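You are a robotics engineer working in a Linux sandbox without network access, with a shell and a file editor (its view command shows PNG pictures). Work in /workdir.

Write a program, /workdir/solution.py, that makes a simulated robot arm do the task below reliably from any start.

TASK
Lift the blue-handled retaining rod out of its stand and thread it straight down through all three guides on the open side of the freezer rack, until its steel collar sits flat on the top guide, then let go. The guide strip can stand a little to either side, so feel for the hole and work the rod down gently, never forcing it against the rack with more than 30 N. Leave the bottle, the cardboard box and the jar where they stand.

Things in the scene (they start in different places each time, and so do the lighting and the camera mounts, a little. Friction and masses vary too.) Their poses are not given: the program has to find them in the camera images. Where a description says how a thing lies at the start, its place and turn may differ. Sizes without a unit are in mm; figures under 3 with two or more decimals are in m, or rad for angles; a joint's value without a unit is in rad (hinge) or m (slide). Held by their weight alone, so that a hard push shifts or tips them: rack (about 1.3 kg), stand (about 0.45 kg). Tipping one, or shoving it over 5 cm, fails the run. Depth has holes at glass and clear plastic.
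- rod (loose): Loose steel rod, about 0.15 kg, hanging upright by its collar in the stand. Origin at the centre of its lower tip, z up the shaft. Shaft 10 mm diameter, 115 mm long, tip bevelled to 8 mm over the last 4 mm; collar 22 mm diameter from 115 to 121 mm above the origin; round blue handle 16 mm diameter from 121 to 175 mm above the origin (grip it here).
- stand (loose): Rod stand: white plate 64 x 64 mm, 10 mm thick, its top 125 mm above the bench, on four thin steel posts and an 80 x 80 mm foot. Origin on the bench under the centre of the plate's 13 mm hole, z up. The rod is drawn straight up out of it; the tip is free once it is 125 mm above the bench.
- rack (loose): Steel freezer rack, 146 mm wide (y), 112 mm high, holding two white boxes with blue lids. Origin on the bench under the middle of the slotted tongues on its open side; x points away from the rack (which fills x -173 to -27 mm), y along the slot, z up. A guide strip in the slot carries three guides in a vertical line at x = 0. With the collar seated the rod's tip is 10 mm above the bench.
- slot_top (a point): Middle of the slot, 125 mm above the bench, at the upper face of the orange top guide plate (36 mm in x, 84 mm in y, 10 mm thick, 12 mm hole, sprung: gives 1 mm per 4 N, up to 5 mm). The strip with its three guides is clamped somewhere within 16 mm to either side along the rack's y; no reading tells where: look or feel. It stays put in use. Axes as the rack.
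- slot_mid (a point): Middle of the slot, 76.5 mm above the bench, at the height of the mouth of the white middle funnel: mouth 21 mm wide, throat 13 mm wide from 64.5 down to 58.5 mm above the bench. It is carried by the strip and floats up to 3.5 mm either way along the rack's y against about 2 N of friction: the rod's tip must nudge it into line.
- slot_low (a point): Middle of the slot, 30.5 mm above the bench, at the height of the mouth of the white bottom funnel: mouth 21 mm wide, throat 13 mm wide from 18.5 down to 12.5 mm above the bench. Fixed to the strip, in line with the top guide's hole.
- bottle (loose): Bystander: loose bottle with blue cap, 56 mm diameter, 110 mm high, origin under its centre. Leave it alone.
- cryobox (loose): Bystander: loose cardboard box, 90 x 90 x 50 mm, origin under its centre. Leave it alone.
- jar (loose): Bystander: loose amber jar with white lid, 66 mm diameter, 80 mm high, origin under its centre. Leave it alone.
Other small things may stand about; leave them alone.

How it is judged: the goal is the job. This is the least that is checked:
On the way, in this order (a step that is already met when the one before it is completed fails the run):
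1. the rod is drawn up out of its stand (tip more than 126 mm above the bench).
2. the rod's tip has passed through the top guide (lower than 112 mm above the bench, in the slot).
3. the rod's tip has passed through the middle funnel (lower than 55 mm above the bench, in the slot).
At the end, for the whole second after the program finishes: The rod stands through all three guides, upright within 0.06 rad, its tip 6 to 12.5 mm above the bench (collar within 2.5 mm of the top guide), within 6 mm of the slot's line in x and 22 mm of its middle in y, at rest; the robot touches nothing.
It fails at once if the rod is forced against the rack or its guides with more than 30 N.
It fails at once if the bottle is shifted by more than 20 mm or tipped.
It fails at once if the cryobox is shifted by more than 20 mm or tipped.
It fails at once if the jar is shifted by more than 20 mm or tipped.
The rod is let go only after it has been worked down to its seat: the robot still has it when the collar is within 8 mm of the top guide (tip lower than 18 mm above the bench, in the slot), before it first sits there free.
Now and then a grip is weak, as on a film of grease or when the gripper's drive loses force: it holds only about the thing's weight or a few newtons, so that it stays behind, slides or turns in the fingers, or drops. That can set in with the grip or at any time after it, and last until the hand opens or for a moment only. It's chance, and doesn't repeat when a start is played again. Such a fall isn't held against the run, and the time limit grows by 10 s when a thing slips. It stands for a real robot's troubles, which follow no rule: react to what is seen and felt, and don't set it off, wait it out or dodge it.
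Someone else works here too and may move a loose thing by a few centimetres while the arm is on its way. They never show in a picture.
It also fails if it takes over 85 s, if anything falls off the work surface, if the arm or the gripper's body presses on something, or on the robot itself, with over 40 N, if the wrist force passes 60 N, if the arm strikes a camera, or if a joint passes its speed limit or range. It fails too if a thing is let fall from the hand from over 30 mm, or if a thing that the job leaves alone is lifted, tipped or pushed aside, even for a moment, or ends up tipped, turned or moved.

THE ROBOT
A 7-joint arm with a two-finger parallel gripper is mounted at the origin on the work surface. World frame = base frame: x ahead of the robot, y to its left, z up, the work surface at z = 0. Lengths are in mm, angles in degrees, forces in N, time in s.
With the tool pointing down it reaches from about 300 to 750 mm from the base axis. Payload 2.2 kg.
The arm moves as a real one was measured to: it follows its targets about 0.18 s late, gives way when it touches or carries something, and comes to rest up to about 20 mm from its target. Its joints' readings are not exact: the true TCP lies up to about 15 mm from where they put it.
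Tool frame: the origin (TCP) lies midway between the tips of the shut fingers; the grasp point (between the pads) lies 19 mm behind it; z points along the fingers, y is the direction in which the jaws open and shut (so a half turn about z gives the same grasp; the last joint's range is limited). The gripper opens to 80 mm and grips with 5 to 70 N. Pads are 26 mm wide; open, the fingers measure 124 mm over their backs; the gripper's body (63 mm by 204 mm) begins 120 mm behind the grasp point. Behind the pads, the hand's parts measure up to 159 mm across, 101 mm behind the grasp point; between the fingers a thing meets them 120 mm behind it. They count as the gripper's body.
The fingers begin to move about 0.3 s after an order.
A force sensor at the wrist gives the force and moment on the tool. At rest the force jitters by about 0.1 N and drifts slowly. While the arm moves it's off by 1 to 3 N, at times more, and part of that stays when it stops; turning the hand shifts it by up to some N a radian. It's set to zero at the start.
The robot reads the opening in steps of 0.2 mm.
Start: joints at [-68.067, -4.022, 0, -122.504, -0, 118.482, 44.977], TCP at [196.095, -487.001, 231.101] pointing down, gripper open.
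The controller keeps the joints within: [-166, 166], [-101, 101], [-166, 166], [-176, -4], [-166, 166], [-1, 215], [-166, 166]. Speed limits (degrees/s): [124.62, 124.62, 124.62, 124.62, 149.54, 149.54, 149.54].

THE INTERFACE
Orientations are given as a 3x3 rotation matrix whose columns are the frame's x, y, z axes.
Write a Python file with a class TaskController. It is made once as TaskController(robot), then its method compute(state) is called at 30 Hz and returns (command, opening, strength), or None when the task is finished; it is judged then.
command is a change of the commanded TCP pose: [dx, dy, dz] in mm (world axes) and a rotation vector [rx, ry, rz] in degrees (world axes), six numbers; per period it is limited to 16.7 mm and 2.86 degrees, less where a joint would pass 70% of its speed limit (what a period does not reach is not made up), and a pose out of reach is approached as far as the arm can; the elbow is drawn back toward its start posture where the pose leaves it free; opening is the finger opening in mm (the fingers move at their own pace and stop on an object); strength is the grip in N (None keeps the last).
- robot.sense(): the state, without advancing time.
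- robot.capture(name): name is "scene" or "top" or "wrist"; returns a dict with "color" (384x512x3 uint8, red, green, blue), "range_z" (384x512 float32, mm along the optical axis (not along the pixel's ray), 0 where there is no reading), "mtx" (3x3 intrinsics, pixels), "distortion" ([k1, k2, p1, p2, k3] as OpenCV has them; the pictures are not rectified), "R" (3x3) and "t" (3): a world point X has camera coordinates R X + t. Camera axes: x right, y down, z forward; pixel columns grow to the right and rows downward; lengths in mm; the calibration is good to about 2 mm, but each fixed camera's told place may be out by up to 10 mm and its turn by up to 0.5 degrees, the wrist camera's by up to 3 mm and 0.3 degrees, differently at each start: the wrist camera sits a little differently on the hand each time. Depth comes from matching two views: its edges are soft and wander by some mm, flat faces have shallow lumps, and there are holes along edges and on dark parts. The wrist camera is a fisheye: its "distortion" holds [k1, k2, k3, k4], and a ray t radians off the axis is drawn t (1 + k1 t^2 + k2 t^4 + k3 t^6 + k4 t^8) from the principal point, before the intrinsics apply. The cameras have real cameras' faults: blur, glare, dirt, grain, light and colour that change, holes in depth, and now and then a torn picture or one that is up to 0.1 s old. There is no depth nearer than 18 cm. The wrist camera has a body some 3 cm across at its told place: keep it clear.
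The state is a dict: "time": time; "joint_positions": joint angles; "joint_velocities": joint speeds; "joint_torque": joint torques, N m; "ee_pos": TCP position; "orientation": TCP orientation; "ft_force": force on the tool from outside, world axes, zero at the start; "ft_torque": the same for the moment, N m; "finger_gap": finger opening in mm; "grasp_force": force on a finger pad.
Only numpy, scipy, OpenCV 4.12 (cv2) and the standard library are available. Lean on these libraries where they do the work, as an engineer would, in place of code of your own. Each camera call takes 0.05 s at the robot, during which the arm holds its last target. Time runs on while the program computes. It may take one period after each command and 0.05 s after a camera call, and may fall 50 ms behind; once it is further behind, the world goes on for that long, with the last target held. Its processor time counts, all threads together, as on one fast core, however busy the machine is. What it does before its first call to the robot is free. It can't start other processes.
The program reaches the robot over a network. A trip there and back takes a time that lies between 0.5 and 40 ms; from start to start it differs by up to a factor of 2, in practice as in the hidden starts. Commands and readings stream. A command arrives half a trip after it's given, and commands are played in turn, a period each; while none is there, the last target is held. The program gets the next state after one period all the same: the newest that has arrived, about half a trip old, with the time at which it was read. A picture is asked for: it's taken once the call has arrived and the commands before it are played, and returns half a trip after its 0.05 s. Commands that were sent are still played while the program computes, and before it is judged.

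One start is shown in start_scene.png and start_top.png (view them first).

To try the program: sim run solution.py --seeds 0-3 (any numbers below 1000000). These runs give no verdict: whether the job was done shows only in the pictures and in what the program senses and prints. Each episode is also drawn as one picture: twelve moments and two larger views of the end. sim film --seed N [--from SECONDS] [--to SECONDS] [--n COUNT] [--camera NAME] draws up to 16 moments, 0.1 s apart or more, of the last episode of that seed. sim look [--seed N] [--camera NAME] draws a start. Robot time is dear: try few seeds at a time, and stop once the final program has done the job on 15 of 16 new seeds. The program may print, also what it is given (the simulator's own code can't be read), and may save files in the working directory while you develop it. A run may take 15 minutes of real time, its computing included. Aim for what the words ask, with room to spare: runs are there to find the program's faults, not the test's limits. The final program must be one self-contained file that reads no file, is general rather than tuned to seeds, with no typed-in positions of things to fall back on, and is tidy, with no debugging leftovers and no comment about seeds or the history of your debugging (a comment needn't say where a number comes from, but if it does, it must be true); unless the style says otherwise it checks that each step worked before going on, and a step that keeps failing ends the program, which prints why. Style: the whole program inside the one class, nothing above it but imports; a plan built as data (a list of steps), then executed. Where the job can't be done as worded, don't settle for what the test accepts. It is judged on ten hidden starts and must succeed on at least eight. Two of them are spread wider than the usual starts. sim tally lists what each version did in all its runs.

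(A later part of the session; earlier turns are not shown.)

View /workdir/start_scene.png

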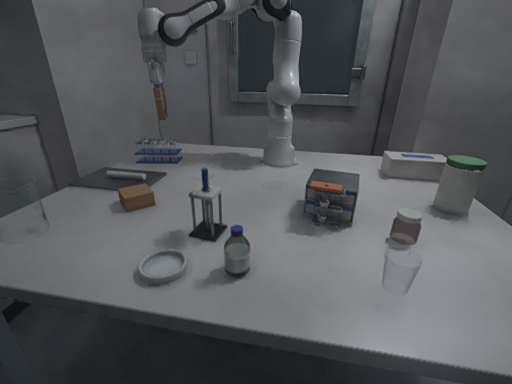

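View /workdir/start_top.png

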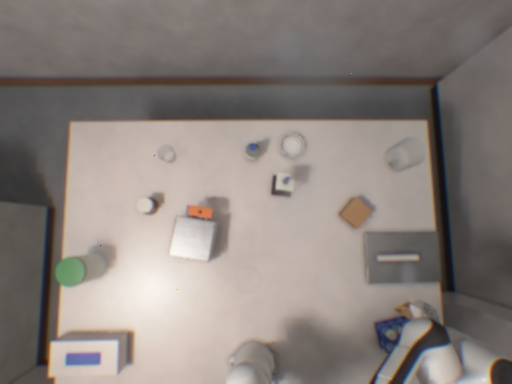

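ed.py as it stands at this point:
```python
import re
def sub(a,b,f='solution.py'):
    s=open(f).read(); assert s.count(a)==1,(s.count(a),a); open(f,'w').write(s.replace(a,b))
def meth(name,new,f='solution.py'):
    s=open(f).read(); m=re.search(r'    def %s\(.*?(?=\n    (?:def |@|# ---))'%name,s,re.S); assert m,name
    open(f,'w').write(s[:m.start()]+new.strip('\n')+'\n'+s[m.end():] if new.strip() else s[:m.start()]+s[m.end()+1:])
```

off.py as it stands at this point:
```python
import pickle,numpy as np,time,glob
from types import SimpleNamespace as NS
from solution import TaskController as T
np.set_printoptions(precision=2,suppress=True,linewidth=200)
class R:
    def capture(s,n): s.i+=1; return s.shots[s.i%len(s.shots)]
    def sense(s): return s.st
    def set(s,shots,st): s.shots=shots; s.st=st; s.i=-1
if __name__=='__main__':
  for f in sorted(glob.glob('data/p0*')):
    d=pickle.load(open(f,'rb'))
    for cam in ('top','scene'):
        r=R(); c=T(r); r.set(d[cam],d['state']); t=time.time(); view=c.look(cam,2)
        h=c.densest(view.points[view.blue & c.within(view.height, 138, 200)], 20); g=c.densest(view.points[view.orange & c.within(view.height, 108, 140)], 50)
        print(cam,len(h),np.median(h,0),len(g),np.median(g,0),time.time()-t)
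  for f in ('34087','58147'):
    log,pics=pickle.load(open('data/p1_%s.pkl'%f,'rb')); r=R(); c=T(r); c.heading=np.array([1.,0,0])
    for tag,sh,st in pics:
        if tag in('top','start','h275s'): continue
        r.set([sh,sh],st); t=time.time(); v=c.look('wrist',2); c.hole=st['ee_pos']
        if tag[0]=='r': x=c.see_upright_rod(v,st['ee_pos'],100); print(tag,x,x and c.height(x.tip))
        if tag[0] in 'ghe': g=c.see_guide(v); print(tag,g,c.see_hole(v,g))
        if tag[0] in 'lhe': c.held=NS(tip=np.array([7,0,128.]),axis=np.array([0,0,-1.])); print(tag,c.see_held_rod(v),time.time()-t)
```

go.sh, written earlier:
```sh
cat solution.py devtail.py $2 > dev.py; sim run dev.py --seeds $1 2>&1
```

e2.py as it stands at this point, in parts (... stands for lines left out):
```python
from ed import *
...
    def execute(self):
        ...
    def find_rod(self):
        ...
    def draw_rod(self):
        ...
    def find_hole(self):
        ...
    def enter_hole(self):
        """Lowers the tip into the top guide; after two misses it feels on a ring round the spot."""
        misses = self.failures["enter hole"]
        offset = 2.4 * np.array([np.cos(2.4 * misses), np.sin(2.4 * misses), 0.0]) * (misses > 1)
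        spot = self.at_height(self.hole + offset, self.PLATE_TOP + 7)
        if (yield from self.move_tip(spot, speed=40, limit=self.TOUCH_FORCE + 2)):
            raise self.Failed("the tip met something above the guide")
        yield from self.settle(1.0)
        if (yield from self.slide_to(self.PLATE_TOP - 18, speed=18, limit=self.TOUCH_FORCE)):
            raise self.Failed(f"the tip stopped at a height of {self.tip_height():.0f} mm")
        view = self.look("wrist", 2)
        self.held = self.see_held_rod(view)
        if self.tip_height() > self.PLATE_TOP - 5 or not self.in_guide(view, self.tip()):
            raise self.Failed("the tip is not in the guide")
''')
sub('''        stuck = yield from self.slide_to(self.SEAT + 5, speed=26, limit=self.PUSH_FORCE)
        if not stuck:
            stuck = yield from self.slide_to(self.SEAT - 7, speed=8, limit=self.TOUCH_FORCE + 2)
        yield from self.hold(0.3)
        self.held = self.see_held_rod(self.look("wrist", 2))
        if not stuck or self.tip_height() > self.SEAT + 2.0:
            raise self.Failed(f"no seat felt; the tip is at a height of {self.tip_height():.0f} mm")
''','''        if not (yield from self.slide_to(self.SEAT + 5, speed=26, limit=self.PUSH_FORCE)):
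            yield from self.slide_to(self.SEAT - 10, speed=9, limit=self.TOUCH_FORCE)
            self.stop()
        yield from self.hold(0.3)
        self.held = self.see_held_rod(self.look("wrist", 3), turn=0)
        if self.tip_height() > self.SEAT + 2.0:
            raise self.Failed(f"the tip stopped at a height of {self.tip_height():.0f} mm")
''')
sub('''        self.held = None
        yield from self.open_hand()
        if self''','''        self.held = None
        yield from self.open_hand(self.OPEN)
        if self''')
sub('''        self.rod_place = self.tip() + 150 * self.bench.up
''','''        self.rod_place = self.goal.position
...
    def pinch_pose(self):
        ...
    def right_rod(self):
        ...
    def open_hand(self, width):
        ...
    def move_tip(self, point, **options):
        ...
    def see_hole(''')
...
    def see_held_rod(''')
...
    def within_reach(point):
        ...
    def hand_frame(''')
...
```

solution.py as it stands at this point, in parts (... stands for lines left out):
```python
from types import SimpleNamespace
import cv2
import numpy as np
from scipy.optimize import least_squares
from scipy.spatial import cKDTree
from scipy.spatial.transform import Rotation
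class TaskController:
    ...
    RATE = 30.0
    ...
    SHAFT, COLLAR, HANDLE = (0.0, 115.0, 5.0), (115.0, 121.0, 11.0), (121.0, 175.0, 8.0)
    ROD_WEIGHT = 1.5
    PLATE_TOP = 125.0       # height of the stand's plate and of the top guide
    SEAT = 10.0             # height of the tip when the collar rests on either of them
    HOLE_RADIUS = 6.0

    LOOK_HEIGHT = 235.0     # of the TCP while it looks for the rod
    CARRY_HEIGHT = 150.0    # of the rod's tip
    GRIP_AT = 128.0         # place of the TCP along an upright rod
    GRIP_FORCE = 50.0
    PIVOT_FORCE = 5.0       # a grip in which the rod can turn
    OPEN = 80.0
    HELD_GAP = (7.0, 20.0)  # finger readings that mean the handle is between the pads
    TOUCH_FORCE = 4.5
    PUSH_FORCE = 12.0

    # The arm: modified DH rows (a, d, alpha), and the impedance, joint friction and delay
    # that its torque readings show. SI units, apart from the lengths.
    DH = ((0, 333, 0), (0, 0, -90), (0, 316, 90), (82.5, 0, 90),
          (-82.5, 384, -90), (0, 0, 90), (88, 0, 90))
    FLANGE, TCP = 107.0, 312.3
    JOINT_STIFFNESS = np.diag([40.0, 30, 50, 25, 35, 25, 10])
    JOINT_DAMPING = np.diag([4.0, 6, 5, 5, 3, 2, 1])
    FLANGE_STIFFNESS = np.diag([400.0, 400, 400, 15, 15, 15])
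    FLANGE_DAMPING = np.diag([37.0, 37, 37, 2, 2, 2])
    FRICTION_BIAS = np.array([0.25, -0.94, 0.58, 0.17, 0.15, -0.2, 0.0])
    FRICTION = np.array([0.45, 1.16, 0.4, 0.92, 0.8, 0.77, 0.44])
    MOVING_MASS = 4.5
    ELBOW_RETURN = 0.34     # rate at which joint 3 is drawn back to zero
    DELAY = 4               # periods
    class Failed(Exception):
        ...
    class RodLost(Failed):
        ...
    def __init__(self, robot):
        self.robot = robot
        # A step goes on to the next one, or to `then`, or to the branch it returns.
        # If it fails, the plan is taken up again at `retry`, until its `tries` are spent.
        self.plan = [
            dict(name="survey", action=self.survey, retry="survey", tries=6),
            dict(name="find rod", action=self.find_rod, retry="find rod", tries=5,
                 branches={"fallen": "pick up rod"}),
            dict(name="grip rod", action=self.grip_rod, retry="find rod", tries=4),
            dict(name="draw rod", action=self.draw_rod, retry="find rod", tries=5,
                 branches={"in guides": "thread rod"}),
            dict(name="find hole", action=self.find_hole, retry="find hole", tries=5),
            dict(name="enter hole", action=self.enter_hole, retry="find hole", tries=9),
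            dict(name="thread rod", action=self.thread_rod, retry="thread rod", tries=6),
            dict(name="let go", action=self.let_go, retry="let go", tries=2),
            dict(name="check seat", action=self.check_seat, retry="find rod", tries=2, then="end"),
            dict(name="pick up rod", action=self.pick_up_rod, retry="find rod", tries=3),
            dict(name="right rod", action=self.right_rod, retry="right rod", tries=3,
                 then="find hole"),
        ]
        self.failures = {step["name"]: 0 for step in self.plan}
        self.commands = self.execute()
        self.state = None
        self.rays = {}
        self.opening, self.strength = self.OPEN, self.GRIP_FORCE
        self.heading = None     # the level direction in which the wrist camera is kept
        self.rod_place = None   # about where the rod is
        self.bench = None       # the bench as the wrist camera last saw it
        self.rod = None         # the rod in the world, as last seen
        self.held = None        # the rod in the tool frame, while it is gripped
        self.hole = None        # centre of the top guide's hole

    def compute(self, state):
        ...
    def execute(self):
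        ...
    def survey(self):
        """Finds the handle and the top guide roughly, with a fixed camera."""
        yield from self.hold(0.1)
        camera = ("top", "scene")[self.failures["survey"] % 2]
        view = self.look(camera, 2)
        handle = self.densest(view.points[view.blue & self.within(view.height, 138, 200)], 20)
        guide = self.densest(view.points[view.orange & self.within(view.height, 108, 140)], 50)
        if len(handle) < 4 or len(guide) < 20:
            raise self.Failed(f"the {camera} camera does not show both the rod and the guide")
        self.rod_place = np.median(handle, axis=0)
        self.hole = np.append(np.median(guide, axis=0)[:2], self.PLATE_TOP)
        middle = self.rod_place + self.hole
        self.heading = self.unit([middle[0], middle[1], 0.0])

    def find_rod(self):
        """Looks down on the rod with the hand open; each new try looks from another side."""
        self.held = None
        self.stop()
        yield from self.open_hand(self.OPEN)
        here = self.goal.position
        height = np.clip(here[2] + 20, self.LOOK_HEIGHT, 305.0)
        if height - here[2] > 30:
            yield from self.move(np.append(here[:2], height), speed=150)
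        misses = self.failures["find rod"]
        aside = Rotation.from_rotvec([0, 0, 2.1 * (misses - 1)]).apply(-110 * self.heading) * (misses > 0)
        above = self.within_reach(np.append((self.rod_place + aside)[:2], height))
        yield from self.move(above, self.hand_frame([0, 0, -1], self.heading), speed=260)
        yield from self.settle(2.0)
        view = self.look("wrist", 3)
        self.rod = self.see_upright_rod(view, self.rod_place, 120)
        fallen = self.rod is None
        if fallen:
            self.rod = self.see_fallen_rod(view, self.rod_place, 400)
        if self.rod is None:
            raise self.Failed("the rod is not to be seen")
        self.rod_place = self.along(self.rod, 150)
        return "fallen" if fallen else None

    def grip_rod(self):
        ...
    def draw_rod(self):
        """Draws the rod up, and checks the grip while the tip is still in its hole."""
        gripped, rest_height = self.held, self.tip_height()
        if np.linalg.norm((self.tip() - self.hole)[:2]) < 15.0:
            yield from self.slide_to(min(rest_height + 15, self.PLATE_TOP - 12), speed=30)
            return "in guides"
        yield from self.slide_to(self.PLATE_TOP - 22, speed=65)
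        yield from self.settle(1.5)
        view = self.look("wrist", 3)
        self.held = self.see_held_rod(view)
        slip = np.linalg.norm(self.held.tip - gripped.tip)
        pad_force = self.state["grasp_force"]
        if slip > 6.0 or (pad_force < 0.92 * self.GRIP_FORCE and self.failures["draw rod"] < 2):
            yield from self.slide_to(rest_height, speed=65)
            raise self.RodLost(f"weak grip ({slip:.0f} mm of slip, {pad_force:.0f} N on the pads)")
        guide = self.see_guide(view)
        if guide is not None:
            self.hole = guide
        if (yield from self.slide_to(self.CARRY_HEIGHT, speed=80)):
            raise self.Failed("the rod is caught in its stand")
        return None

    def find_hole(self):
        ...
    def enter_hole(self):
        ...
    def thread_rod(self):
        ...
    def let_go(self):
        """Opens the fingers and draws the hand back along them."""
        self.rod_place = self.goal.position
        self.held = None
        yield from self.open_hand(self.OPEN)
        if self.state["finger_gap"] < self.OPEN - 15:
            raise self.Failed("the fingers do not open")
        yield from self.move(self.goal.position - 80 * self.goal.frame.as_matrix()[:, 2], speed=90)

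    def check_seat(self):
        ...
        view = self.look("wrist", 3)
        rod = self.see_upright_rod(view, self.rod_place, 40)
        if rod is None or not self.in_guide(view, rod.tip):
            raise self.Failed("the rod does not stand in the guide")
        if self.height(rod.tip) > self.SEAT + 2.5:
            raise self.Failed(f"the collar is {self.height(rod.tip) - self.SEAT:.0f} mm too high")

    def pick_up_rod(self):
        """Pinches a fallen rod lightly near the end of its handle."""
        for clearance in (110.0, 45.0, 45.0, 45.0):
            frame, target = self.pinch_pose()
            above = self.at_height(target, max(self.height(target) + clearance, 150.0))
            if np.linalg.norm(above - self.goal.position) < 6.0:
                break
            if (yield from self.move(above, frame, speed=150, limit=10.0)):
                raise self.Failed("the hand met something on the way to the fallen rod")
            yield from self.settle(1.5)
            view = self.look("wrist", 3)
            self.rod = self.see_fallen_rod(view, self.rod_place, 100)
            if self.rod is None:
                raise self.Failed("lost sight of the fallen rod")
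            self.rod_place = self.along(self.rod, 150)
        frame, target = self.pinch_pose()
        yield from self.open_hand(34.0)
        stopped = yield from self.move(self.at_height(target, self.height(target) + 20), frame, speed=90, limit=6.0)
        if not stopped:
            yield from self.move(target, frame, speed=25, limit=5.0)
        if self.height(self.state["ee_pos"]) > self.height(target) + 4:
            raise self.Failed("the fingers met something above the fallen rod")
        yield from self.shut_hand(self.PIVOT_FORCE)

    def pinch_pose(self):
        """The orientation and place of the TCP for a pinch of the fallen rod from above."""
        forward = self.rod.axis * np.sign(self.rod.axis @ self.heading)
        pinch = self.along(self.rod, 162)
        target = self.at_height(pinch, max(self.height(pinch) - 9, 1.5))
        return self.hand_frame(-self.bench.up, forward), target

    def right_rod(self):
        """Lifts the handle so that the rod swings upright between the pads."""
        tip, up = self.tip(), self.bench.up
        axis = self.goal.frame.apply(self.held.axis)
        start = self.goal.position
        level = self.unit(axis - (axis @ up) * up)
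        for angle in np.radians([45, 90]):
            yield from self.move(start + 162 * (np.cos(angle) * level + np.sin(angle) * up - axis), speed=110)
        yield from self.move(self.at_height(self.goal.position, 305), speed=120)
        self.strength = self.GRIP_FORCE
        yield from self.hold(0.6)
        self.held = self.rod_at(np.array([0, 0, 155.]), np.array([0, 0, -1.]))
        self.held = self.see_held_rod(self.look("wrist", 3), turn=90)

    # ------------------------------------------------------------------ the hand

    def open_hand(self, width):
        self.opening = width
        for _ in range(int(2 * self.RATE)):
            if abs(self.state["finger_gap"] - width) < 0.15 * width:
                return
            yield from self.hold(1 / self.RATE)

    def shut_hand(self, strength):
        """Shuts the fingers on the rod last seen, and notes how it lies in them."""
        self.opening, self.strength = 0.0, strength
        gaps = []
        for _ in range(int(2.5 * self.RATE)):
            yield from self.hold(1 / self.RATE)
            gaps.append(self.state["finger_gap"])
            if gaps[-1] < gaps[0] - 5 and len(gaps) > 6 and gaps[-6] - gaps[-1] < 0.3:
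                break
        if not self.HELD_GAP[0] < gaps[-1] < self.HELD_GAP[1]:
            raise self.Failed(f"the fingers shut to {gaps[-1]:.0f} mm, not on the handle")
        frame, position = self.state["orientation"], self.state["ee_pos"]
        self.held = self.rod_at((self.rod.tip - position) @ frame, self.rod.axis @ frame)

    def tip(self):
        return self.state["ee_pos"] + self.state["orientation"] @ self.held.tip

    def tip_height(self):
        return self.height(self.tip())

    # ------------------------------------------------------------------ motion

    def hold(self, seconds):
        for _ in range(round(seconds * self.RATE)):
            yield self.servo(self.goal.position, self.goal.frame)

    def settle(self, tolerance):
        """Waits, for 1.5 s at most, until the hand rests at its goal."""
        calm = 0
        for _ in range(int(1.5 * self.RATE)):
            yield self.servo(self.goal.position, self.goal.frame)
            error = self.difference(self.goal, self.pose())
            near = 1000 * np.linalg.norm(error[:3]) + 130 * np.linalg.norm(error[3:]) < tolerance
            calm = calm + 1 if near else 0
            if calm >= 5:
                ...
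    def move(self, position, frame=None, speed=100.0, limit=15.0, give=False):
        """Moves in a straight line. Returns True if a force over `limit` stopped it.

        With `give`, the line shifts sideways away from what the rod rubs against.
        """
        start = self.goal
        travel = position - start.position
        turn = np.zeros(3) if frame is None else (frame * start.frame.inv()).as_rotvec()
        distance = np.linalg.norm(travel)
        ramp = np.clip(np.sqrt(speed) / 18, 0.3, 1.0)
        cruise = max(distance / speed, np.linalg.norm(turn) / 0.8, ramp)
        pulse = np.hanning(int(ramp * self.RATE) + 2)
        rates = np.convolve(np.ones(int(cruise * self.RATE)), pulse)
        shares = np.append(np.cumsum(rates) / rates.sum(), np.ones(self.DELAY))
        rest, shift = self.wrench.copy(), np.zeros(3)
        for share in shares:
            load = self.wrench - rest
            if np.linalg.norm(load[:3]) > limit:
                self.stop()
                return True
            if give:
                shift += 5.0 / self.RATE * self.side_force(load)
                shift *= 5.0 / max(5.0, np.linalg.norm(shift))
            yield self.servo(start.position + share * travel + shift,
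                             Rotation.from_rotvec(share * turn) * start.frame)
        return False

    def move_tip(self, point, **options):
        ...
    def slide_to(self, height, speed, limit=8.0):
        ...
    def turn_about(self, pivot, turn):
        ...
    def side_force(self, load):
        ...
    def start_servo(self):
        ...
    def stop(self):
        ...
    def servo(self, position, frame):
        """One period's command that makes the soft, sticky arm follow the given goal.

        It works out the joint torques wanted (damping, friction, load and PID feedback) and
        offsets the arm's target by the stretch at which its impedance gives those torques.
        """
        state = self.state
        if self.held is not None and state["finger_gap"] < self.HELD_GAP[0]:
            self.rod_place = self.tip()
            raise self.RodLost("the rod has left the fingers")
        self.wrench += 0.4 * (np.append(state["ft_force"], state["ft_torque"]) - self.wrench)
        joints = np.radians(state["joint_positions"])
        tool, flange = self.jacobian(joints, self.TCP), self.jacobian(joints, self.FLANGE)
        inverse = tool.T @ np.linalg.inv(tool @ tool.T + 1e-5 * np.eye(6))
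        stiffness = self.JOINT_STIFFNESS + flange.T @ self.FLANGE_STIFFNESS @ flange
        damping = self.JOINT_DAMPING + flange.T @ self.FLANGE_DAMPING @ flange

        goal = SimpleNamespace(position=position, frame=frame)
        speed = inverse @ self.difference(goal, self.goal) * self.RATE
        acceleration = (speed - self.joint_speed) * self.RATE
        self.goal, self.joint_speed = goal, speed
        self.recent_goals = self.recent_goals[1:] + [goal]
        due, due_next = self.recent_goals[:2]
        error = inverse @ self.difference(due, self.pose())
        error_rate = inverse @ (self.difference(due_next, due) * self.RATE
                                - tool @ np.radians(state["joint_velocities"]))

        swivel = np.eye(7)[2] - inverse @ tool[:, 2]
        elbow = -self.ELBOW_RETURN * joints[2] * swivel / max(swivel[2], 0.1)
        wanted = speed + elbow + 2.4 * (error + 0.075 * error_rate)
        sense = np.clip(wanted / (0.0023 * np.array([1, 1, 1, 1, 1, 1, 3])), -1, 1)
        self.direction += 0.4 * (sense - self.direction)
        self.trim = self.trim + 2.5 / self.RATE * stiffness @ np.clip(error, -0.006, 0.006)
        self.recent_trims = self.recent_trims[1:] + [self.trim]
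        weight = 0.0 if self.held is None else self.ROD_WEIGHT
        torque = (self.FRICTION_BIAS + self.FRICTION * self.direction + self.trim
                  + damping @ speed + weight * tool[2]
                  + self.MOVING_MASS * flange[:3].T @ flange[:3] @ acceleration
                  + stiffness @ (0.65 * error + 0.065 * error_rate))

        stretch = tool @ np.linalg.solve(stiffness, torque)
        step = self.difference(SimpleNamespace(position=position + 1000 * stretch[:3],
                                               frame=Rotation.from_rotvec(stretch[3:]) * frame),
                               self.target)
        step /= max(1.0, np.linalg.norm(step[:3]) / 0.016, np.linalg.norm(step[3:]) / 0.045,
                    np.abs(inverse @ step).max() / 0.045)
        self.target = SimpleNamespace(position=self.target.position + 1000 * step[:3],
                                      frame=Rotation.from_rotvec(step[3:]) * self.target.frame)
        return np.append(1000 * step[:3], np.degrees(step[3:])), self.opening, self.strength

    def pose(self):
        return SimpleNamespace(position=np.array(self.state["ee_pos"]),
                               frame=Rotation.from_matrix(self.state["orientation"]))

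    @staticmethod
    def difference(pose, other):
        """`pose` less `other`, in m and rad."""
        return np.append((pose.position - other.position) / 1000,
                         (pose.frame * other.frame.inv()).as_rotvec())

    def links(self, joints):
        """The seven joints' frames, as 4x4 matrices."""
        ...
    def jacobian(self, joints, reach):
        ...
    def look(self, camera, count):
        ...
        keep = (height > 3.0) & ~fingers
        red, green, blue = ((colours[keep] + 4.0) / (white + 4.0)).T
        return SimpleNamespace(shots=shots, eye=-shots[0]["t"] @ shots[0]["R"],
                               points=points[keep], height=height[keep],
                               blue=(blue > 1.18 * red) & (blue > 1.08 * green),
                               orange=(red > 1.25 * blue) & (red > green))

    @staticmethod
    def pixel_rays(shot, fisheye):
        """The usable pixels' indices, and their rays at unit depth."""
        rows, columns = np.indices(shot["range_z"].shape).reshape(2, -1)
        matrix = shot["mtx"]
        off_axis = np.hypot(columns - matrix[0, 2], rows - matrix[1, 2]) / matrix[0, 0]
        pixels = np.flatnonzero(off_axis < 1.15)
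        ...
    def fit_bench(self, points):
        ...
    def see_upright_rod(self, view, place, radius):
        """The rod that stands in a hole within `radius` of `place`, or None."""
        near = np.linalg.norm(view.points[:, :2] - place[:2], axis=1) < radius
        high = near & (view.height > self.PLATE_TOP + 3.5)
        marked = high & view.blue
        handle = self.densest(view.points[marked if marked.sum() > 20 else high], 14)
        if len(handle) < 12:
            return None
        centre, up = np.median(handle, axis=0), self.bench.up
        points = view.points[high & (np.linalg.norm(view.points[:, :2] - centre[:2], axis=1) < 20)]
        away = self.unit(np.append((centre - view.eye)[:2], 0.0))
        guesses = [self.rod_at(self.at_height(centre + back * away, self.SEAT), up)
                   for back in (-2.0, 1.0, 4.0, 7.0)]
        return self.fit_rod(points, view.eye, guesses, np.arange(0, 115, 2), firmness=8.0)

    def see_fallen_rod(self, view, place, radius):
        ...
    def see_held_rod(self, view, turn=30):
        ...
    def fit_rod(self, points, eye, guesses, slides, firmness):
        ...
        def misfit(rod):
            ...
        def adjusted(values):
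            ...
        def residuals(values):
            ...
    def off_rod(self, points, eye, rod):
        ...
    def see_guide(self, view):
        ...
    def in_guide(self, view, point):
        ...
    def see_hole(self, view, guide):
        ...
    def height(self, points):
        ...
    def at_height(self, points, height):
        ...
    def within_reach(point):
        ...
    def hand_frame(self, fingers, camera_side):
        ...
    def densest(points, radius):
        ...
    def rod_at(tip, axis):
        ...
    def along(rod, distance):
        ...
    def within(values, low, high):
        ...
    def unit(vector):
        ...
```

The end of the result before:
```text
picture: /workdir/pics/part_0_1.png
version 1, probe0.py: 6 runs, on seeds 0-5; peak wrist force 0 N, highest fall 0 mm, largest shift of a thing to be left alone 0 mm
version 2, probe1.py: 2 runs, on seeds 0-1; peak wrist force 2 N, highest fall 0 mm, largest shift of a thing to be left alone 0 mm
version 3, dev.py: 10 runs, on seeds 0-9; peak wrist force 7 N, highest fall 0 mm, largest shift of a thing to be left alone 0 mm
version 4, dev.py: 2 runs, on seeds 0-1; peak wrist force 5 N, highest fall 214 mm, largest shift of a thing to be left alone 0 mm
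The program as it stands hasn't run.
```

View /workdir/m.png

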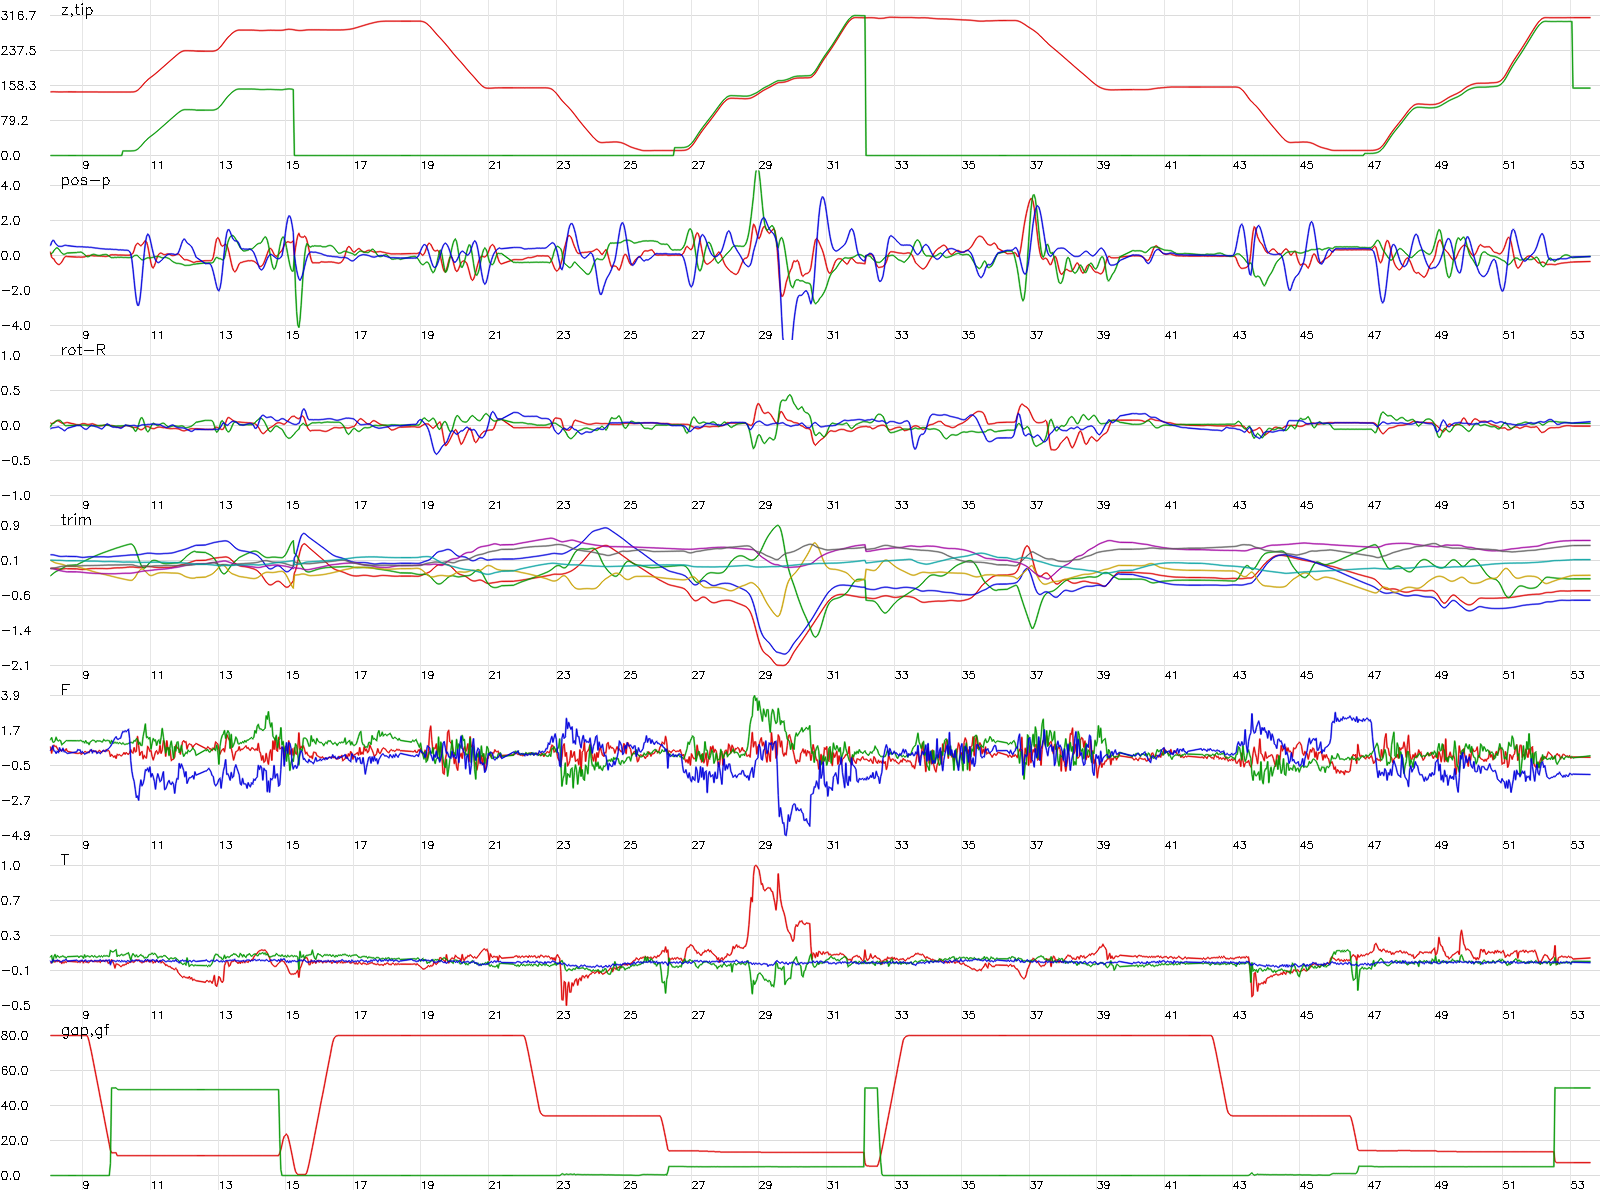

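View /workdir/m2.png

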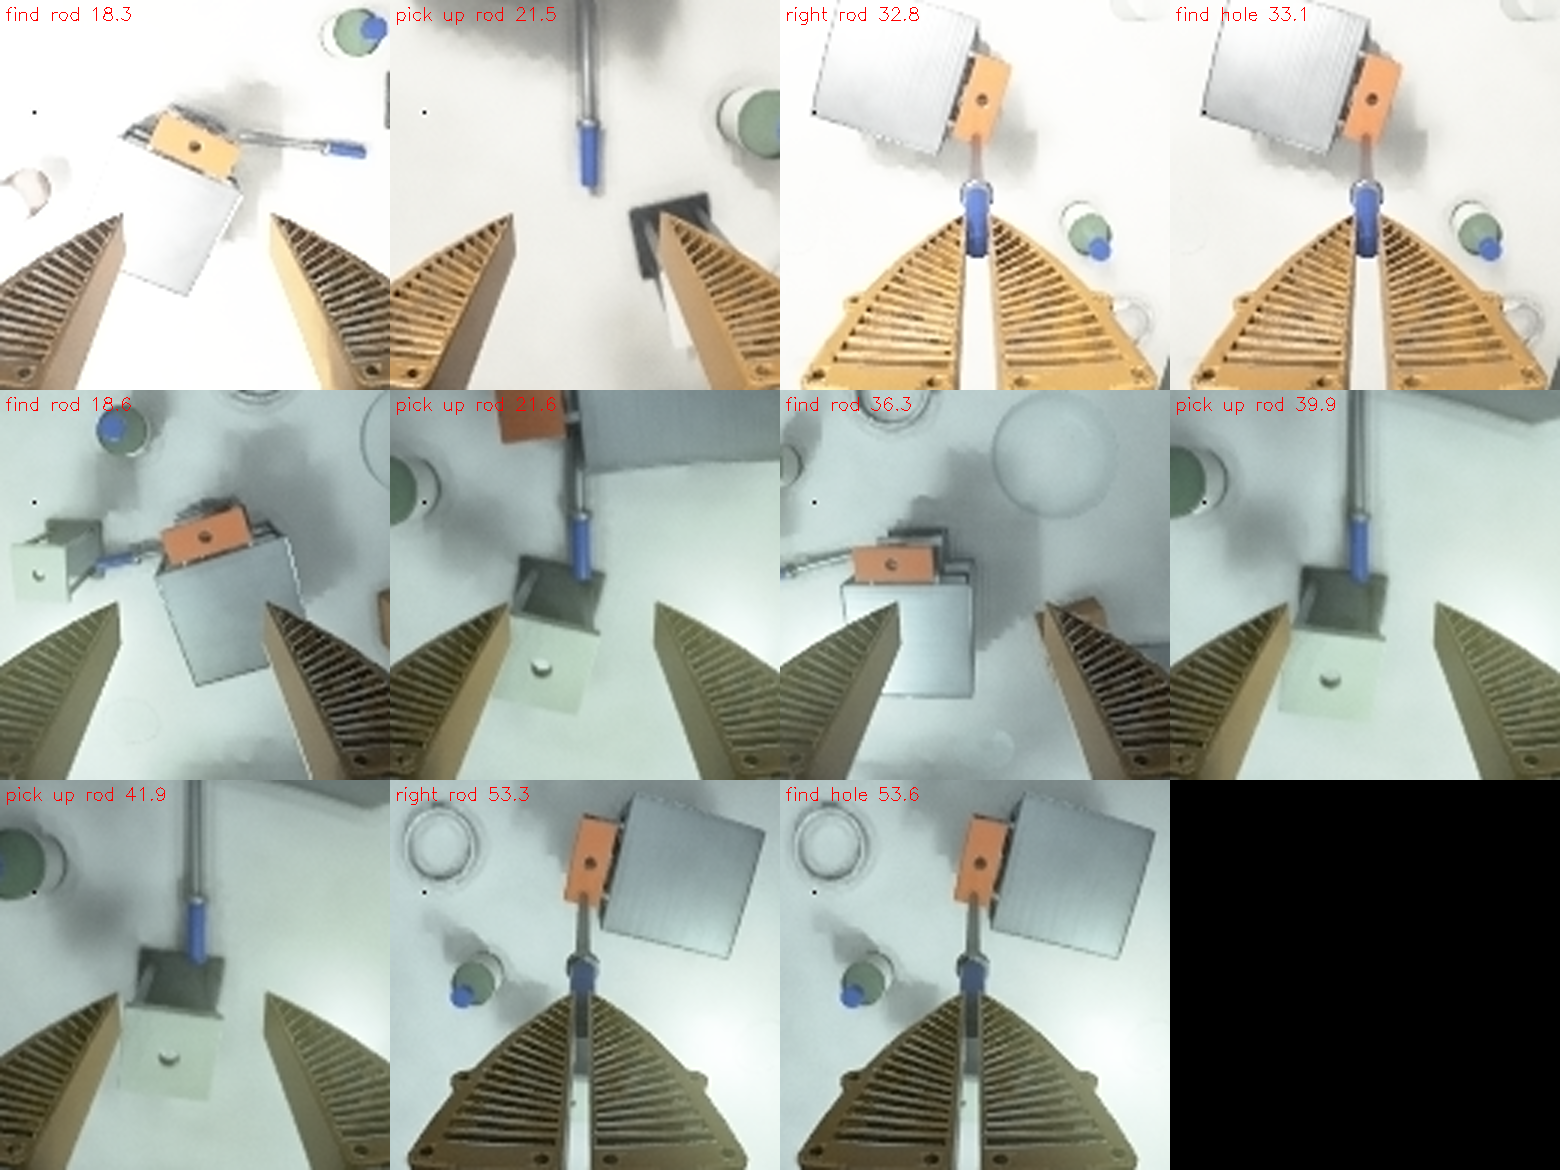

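```bash
cd /workdir; cat > e3.py <<'E'
from ed import *
sub("    PIVOT_FORCE = 5.0       # a grip in which the rod can turn\n","    PIVOT_FORCE = 5.0       # a pinch in which the rod can turn\n    PINCH_FORCE = 30.0      # a firm pinch that does not splay the fingertips\n")
sub("    HELD_GAP = (7.0, 20.0)  # finger readings that mean the handle is between the pads\n","    HELD_GAP = (7.0, 20.0)  # finger readings that mean a good grip on the handle\n    EMPTY_GAP = 2.5\n")
sub('state["finger_gap"] < self.HELD_GAP[0]:','state["finger_gap"] < self.EMPTY_GAP:')
sub("        self.heading = None     # the level direction in which the wrist camera is kept\n","        self.outward = None     # the level direction from the robot to the work\n        self.heading = None     # the side of the hand on which its camera is kept\n")
sub("self.heading = self.unit([middle[0], middle[1], 0.0])","self.outward = self.unit([middle[0], middle[1], 0.0])")
sub('''        self.held = None
        self.stop()
''','''        self.held, self.heading = None, self.outward
        self.stop()
''')
sub("        self.hole = None ","        self.first_gap = None   # the finger reading as the grip took hold\n        self.hole = None ")
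sub('''        pad_force = self.state["grasp_force"]
        if slip > 6.0 or (pad_force < 0.92 * self.GRIP_FORCE and self.failures["draw rod"] < 2):
''','''        pad_force = self.state["grasp_force"]
        yielded = pad_force < 0.9 * self.GRIP_FORCE or abs(self.state["finger_gap"] - self.first_gap) > 1.0
        if slip > 6.0 or (yielded and self.failures["draw rod"] < 2):
''')
meth('shut_hand','''
    def shut_hand(self, strength):
        """Shuts the fingers on the rod last seen, and notes how it lies in them."""
        self.opening, self.strength = 0.0, strength
        for _ in range(int(1.5 * self.RATE)):
            yield from self.hold(1 / self.RATE)
            if self.state["grasp_force"] > 0.9 * strength:
                break
        self.first_gap = self.state["finger_gap"]
        yield from self.hold(0.2)
        gap = self.state["finger_gap"]
        if not self.within(gap, *self.HELD_GAP):
            raise self.Failed(f"the fingers shut to {gap:.0f} mm, not on the handle")
        frame, position = self.state["orientation"], self.state["ee_pos"]
        self.held = self.rod_at((self.rod.tip - position) @ frame, self.rod.axis @ frame)
''')
meth('pick_up_rod','''
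    def pick_up_rod(self):
        """Pinches a fallen rod lightly near the end of its handle."""
        self.opening = self.PINCH_OPEN
        for _ in range(4):
            aim = self.rod_place
            above = self.at_height(aim, max(self.height(aim) + 60, 160.0))
            frame = self.hand_frame(-self.bench.up, self.along_fallen_rod())
            if (yield from self.move(self.within_reach(above), frame, speed=170, limit=10.0)):
                raise self.Failed("the hand met something on the way to the fallen rod")
            yield from self.settle(1.5)
            view = self.look("wrist", 3)
            self.rod = self.see_fallen_rod(view, self.rod_place, 100)
            if self.rod is None:
                raise self.Failed("lost sight of the fallen rod")
            self.rod_place = self.along(self.rod, 150)
            if np.linalg.norm(self.rod_place - aim) < 8.0:
                break
        target, frame = self.choose_pinch(view)
        back = -frame.as_matrix()[:, 2]
        clear = max(135.0 - self.height(target), 30.0) / back[2]
        for distance, speed in ((clear, 150), (15.0, 80), (0.0, 25)):
            if (yield from self.move(target + distance * back, frame, speed=speed, limit=5.0)):
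                break
        if np.linalg.norm(self.state["ee_pos"] - target) > 5.0:
            yield from self.move(target + clear * back, speed=100)
            raise self.Failed("the fingers met something above the fallen rod")
        yield from self.shut_hand(self.PIVOT_FORCE)
''')
meth('pinch_pose','')
meth('right_rod','''
    def right_rod(self):
        """Lifts the pinched handle, so that the rod swings down into line with the fingers.

        Friction stops the swing short of upright, so the hand leans to meet the rod: further
        if it hangs on the side away from the camera, where it would be hard to see.
        """
        if self.strength == self.PIVOT_FORCE:
            up, forward = self.bench.up, self.along_fallen_rod()
            rise = 110 / (self.goal.frame.apply([0, 0, -1]) @ up)
            if (yield from self.move(self.goal.position + self.goal.frame.apply([0, 0, -rise]), limit=6.0)):
                yield from self.move(self.at_height(self.goal.position, self.height(self.rod_place)), limit=6.0)
                raise self.RodLost("the fallen rod is caught under something")
            top = self.at_height(self.goal.position, min(self.height(self.rod_place) + 175, 310.0))
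            leans = (0.18, 0.09, 0.0) if self.rod.axis @ forward < 0 else (-0.4, -0.2, 0.0)
            frames = [self.hand_frame(lean * forward - up, forward) for lean in leans]
            yield from self.move(top, next((f for f in frames if self.reachable(top, f)), frames[-1]))
            self.strength = self.PINCH_FORCE
            self.held = self.rod_at(np.array([0.0, 0.0, 155.0]), np.array([0.0, 0.0, -1.0]))
            yield from self.hold(0.5)
            yield from self.move(self.at_height(top, 315.0), frames[-1], speed=120)
        yield from self.settle(2.0)
        self.held = self.see_held_rod(self.look("wrist", 3), turn=50)
        # What slant remains is taken up by the hand, which has most reach leaning sideways.
        sideways = np.cross([0, 0, 1], self.outward)
        self.heading = sideways * np.sign(sideways @ self.goal.frame.apply([1, 0, 0]))

    def along_fallen_rod(self):
        """The level direction along the fallen rod that is kinder to the last joint."""
        level = self.unit(np.append(self.rod.axis[:2], 0.0))
        return level if level @ self.outward > 0 else -level

    def choose_pinch(self, view):
        """The TCP's place and orientation for a pinch that keeps the hand clear of other things."""
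        forward, up = self.along_fallen_rod(), self.bench.up
        others = view.points[(self.off_rod(view.points, view.eye, self.rod) > 5) & (view.height > 12)]
        options = []
        for lean in (0.0, 0.2, -0.2, 0.4, -0.4):
            frame = self.hand_frame(lean * forward - up, forward)
            for place in (162.0, 152.0):
                pinch = self.along(self.rod, place)
                target = pinch + frame.apply([0, 0, 9])
                target = self.at_height(target, max(self.height(target), 1.5 + 8 * abs(lean)))
                x, y, z = frame.inv().apply(others - target).T
                fingers = (z < 0) & (np.abs(x) < 21) & (np.abs(y) < self.PINCH_OPEN / 2 + 10 - 0.3 * z)
                body = (z < -133) & (np.abs(x) < 38) & (np.abs(y) < 108)
                camera = (z < -150) & self.within(x, 0, 105) & (np.abs(y) < 30)
                if self.reachable(target, frame):
                    options.append((max((fingers | body | camera).sum(), 10), len(options), target, frame))
        if not options or min(options)[0] > 60:
            raise self.Failed("there is no room for the fingers round the fallen rod")
        return min(options)[2:]
''')
sub("    OPEN = 80.0\n","    OPEN, PINCH_OPEN = 80.0, 32.0\n")
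sub('''    @staticmethod
    def within_reach(''','''    def reachable(self, position, frame):
        """Whether the arm, short of being stretched straight, can put the TCP there."""
        wrist = position - frame.apply([0, 0, self.TCP])
        shoulder = np.array([0.0, 0.0, self.DH[0][1]])
        return np.linalg.norm(wrist - shoulder) < 785.0

    @staticmethod
    def within_reach(''')
sub("np.linalg.norm(turn) / 0.8","np.linalg.norm(turn) / 1.0")
sub('''        return self.fit_rod(points, view.eye, guesses, np.arange(0, 115, 2), firmness=8.0)
''','''        rod = self.fit_rod(points, view.eye, guesses, np.arange(0, 115, 2), firmness=8.0)
        standing = rod is not None and self.height(rod.tip) > self.SEAT - 6
        return rod if standing and rod.support > 0.5 * len(points) else None
''')
meth('open_hand','''
    def open_hand(self):
        self.opening = self.OPEN
        for _ in range(int(2 * self.RATE)):
            if self.state["finger_gap"] > self.OPEN - 12:
                return
            yield from self.hold(1 / self.RATE)
''')
s=open('solution.py').read().replace("open_hand(self.OPEN)","open_hand()"); open('solution.py','w').write(s)
E
python3 e3.py
cat > drop.py <<'E'

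Base2=TaskController
class TaskController(Base2):
    dropped=0
    def compute(s,st):
        r=super().compute(st)
        if r and s.cur=='find hole' and s.held is not None and s.dropped<25:
            if s.dropped or np.linalg.norm((s.tip()-s.hole)[:2])<[150,150,400,60,20][int(s.id)%5 if s.id not in (34316,80443) else 0]:
                if not s.dropped: s.say('FORCED DROP',np.linalg.norm((s.tip()-s.hole)[:2]))
                s.dropped+=1; return r[0],(24. if s.dropped<8 else 0.),r[2]
        return r
E
cat > off2.py <<'E'
from off import *
for f in glob.glob('data/r_*'):
    log,views=pickle.load(open(f,'rb')); out=[]
    for step,cam,shots,st,held,hole in views:
        if cam=='wrist' and step in('find rod','grip rod','check seat'):
            r=R(); c=T(r); r.set(shots,st); v=c.look(cam,len(shots)); fr=c.fit_rod
            def g(p,*a,**k):
                x=fr(p,*a,**k); out.append(x and round(x.support/len(p),2)); return x
            c.fit_rod=g; c.see_upright_rod(v,st['ee_pos'],100)
    print(f,out)
E
OMP_NUM_THREADS=1 python3 off2.py; sh go.sh 0-3 drop.py >o.txt; grep -vE "guide|rod \(arr|printed" o.txt| cut -c1-170
```

```text
data/r_75445.pkl [0.92, 0.98, 1.0, 0.99, 0.97]
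data/r_85507.pkl [0.91, 0.96, 0.97, 0.94]
data/r_34316.pkl [0.95, 0.94, 0.98, None]
data/r_18482.pkl [0.91, 0.95, 0.98, 0.99, 0.93]
data/r_50551.pkl [0.92, 0.96, 0.99, 0.98, 0.98]
data/r_30015.pkl [0.97, 0.92, 0.98, 0.94]
data/r_95587.pkl [0.95, 0.96, 0.97, 0.94, 0.94]
data/r_86772.pkl [0.96, 0.93, 0.97, 0.94, 0.91]
data/r_80443.pkl [0.92, 0.92, 0.99, None, None]
data/r_84569.pkl [0.91, 0.95, 0.99, 0.98, 0.95]
seed 0: ran (48.95 s, 0.36 s of it while the program computed)
  peaks (forces smoothed over 0.04 s; joint_speed as a share of its limit): {'wrist_N': 4.19, 'joint_speed': 0.48}
      0.0 > survey
      0.2 > find rod
      4.1 > grip rod
      9.2 > draw rod
      11.6   held [ -0.51   0.59 127.5 ] [-0.    0.35] 334 gap 13.0 tip [677.57 -99.71 110.09] h 102.8
      12.8 > find hole
      14.2 FORCED DROP 146.55788038798607
    15.0 s, find hole: the rod has left the fingers
      15.0 > find rod
      18.4   rod None
      18.4   fallen (array([603.95, 158.19,  11.47]), array([-0.01, -1.  ,  0.05]), 'h 4.3 13.4', 347)
      18.4 > pick up rod
      21.4   fallen (array([604.62, 154.89,   9.63]), array([ 0.  , -1.  ,  0.06]), 'h 4.9 13.6', 776)
      26.9 > right rod
      32.9   held [ 44.65   0.25 151.75] [-14.92   0.31] 805 gap 12.6 tip [603.47  79.76 168.62] h 162.3
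      32.9 > find hole
      33.1   held [ 44.22   0.01 151.63] [-14.73   0.42] 532 gap 12.6 tip [603.19  79.33 168.73] h 162.5
      35.5   held [ 45.41   0.32 151.11] [-15.35   0.4 ] 1062 gap 12.6 tip [602.48 194.77 153.13] h 145.0
      35.5   hole [610.65 199.17 133.27]
      35.5 > enter hole
      38.6   held [ 46.3    0.34 151.27] [-15.35   0.24] 544 gap 12.6 tip [610.88 199.97 114.75] h 106.5
      38.6 > thread rod
      44.6   held [ 46.7    0.39 150.85] [-15.51   0.26] 621 gap 12.6 tip [613.28 199.77  17.69] h 9.7
      44.6 > let go
      47.1 > check seat
    47.5 s: the rod is seated.
    saved 34316
seed 1: ran (59.5 s, 0.79 s of it while the program computed)
  peaks (forces smoothed over 0.04 s; joint_speed as a share of its limit): {'wrist_N': 6.53, 'joint_speed': 0.45}
      0.0 > survey
      0.2 > find rod
      4.4 > grip rod
      10.3 > draw rod
      12.7   held [ -0.39  -2.21 128.01] [0.11 0.22] 322 gap 13.0 tip [600.13  72.23 107.58] h 102.6
      13.9 > find hole
      14.6 FORCED DROP 148.60327533127398
    15.4 s, find hole: the rod has left the fingers
      15.4 > find rod
      18.8   rod None
      18.8   fallen (array([ 616.47, -137.45,   23.86]), array([-0.01,  1.  , -0.04]), 'h 18.6 14.6', 210)
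      18.8 > pick up rod
      21.6   fallen (array([ 625.58, -130.35,   23.96]), array([-0.05,  1.  , -0.02]), 'h 17.3 15.2', 666)
      23.6   fallen (array([ 625.11, -128.66,   24.16]), array([-0.04,  1.  , -0.02]), 'h 17.5 15.1', 544)
      29.1 > right rod
      35.0   held [ 62.69  -1.59 136.55] [-24.51   0.01] 947 gap 13.0 tip [620.46 -58.23 184.24] h 178.5
      35.0 > find hole
      35.3   held [ 62.65  -1.61 136.53] [-24.51   0.03] 622 gap 13.0 tip [620.47 -58.19 184.26] h 178.5
      37.9   held [ 63.78  -1.69 136.3 ] [-24.9   0.1] 1273 gap 13.0 tip [640.18 -94.03 155.14] h 151.4
      37.9   hole [ 642.04 -108.54  129.  ]
      37.9 > enter hole
    41.2 s, enter hole: the tip stopped at a height of 123 mm
      41.2 > find hole
      41.4   held [ 62.37  -0.64 136.39] [-24.49  -0.22] 629 gap 13.0 tip [ 643.19 -106.29  126.45] h 122.9
      44.5   held [ 63.51  -1.76 136.27] [-24.75   0.14] 1281 gap 13.0 tip [642.99 -96.22 151.08] h 147.4
      44.5   hole [ 642.91 -108.03  128.85]
      44.5 > enter hole
      48.9   held [ 63.67  -1.25 136.42] [-24.84  -0.08] 619 gap 13.0 tip [ 642.29 -109.21  110.43] h 106.6
      48.9 > thread rod
      55.0   held [ 63.66  -1.2  136.  ] [-24.83  -0.06] 629 gap 13.0 tip [ 643.79 -109.12   14.16] h 10.2
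      55.0 > let go
      57.5 > check seat
    58.1 s: the rod is seated.
    saved 80443
seed 2: ran (41.61 s, 0.13 s of it while the program computed)
  peaks (forces smoothed over 0.04 s; joint_speed as a share of its limit): {'wrist_N': 2.53, 'joint_speed': 0.37}
      0.0 > survey
      0.2 > find rod
      4.2 > grip rod
      8.9 > draw rod
      11.3   held [ -0.67   0.9  128.04] [ 0.04 -0.03] 300 gap 13.0 tip [695.29 -78.14 109.84] h 102.1
      12.5 > find hole
      13.3 FORCED DROP 143.99022259808652
    14.1 s, find hole: the rod has left the fingers
      14.1 > find rod
      17.5   rod None
      17.5   fallen None
    17.5 s, find rod: the rod is not to be seen
      17.5 > find rod
      19.8   rod None
      19.8   fallen None
    19.8 s, find rod: the rod is not to be seen
      19.8 > find rod
      22.1   rod None
      22.1   fallen None
    22.1 s, find rod: the rod is not to be seen
      22.1 > find rod
      24.3   rod None
      24.3   fallen (array([646.15,  65.7 ,  12.41]), array([ 0.81, -0.59,  0.08]), 'h 3.7 13.7', 179)
      24.3 > pick up rod
      27.2   fallen None
    27.2 s, pick up rod: lost sight of the fallen rod
      27.2 > find rod
      31.8   rod None
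      31.8   fallen (array([642.83,  61.36,  10.2 ]), array([ 0.83, -0.55,  0.08]), 'h 4.1 13.1', 397)
      31.8 > pick up rod
      33.7   fallen None
    33.7 s, pick up rod: lost sight of the fallen rod
      33.7 > find rod
      38.3   rod None
      38.3   fallen (array([642.59,  61.74,  10.03]), array([ 0.83, -0.55,  0.08]), 'h 3.9 12.9', 383)
      38.3 > pick up rod
      40.2   fallen None
    40.2 s, pick up rod: lost sight of the fallen rod
    Giving up: 'pick up rod' keeps failing (lost sight of the fallen rod).
    saved 75445
seed 3: ran (34.05 s, 0.48 s of it while the program computed)
  peaks (forces smoothed over 0.04 s; joint_speed as a share of its limit): {'wrist_N': 4.03, 'joint_speed': 0.26}; upsets: ['rack was moved 25 mm at 2.1 s']
      0.0 > survey
      0.3 > find rod
      4.6 > grip rod
      9.9 > draw rod
      12.3   held [ -0.4    0.06 128.62] [-0.04  0.43] 313 gap 13.0 tip [457.71 144.08 107.08] h 102.2
      13.5 > find hole
      13.5 FORCED DROP 228.40003553884554
      16.9   held [  4.3  -19.79 156.51] [-1.38  6.99] 674 gap 12.1 tip [462.2  -63.78 125.11] h 120.6
      16.9   hole [ 472.58 -111.    130.14]
      20.2   held [  1.01 -13.86 156.45] [-0.24  4.91] 716 gap 11.9 tip [ 456.3  -117.23  153.84] h 148.6
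      20.2   hole [ 473.71 -111.32  130.37]
      20.2 > enter hole
      23.8   held [  0.1  -12.39 157.17] [0.02 4.66] 359 gap 11.9 tip [ 473.47 -112.27  111.46] h 106.2
      23.8 > thread rod
      29.7   held [  0.25 -13.17 156.69] [0.02 4.68] 437 gap 11.9 tip [ 474.2  -112.52   15.44] h 10.3
      29.7 > let go
      32.2 > check seat
    32.6 s: the rod is seated.
    saved 86772
seed 0 drawn, picture: /workdir/pics/film_24_0.png
seed 1 drawn, picture: /workdir/pics/film_24_1.png
seed 2 drawn, picture: /workdir/pics/film_24_2.png
seed 3 drawn, picture: /workdir/pics/film_24_3.png
4 run
```

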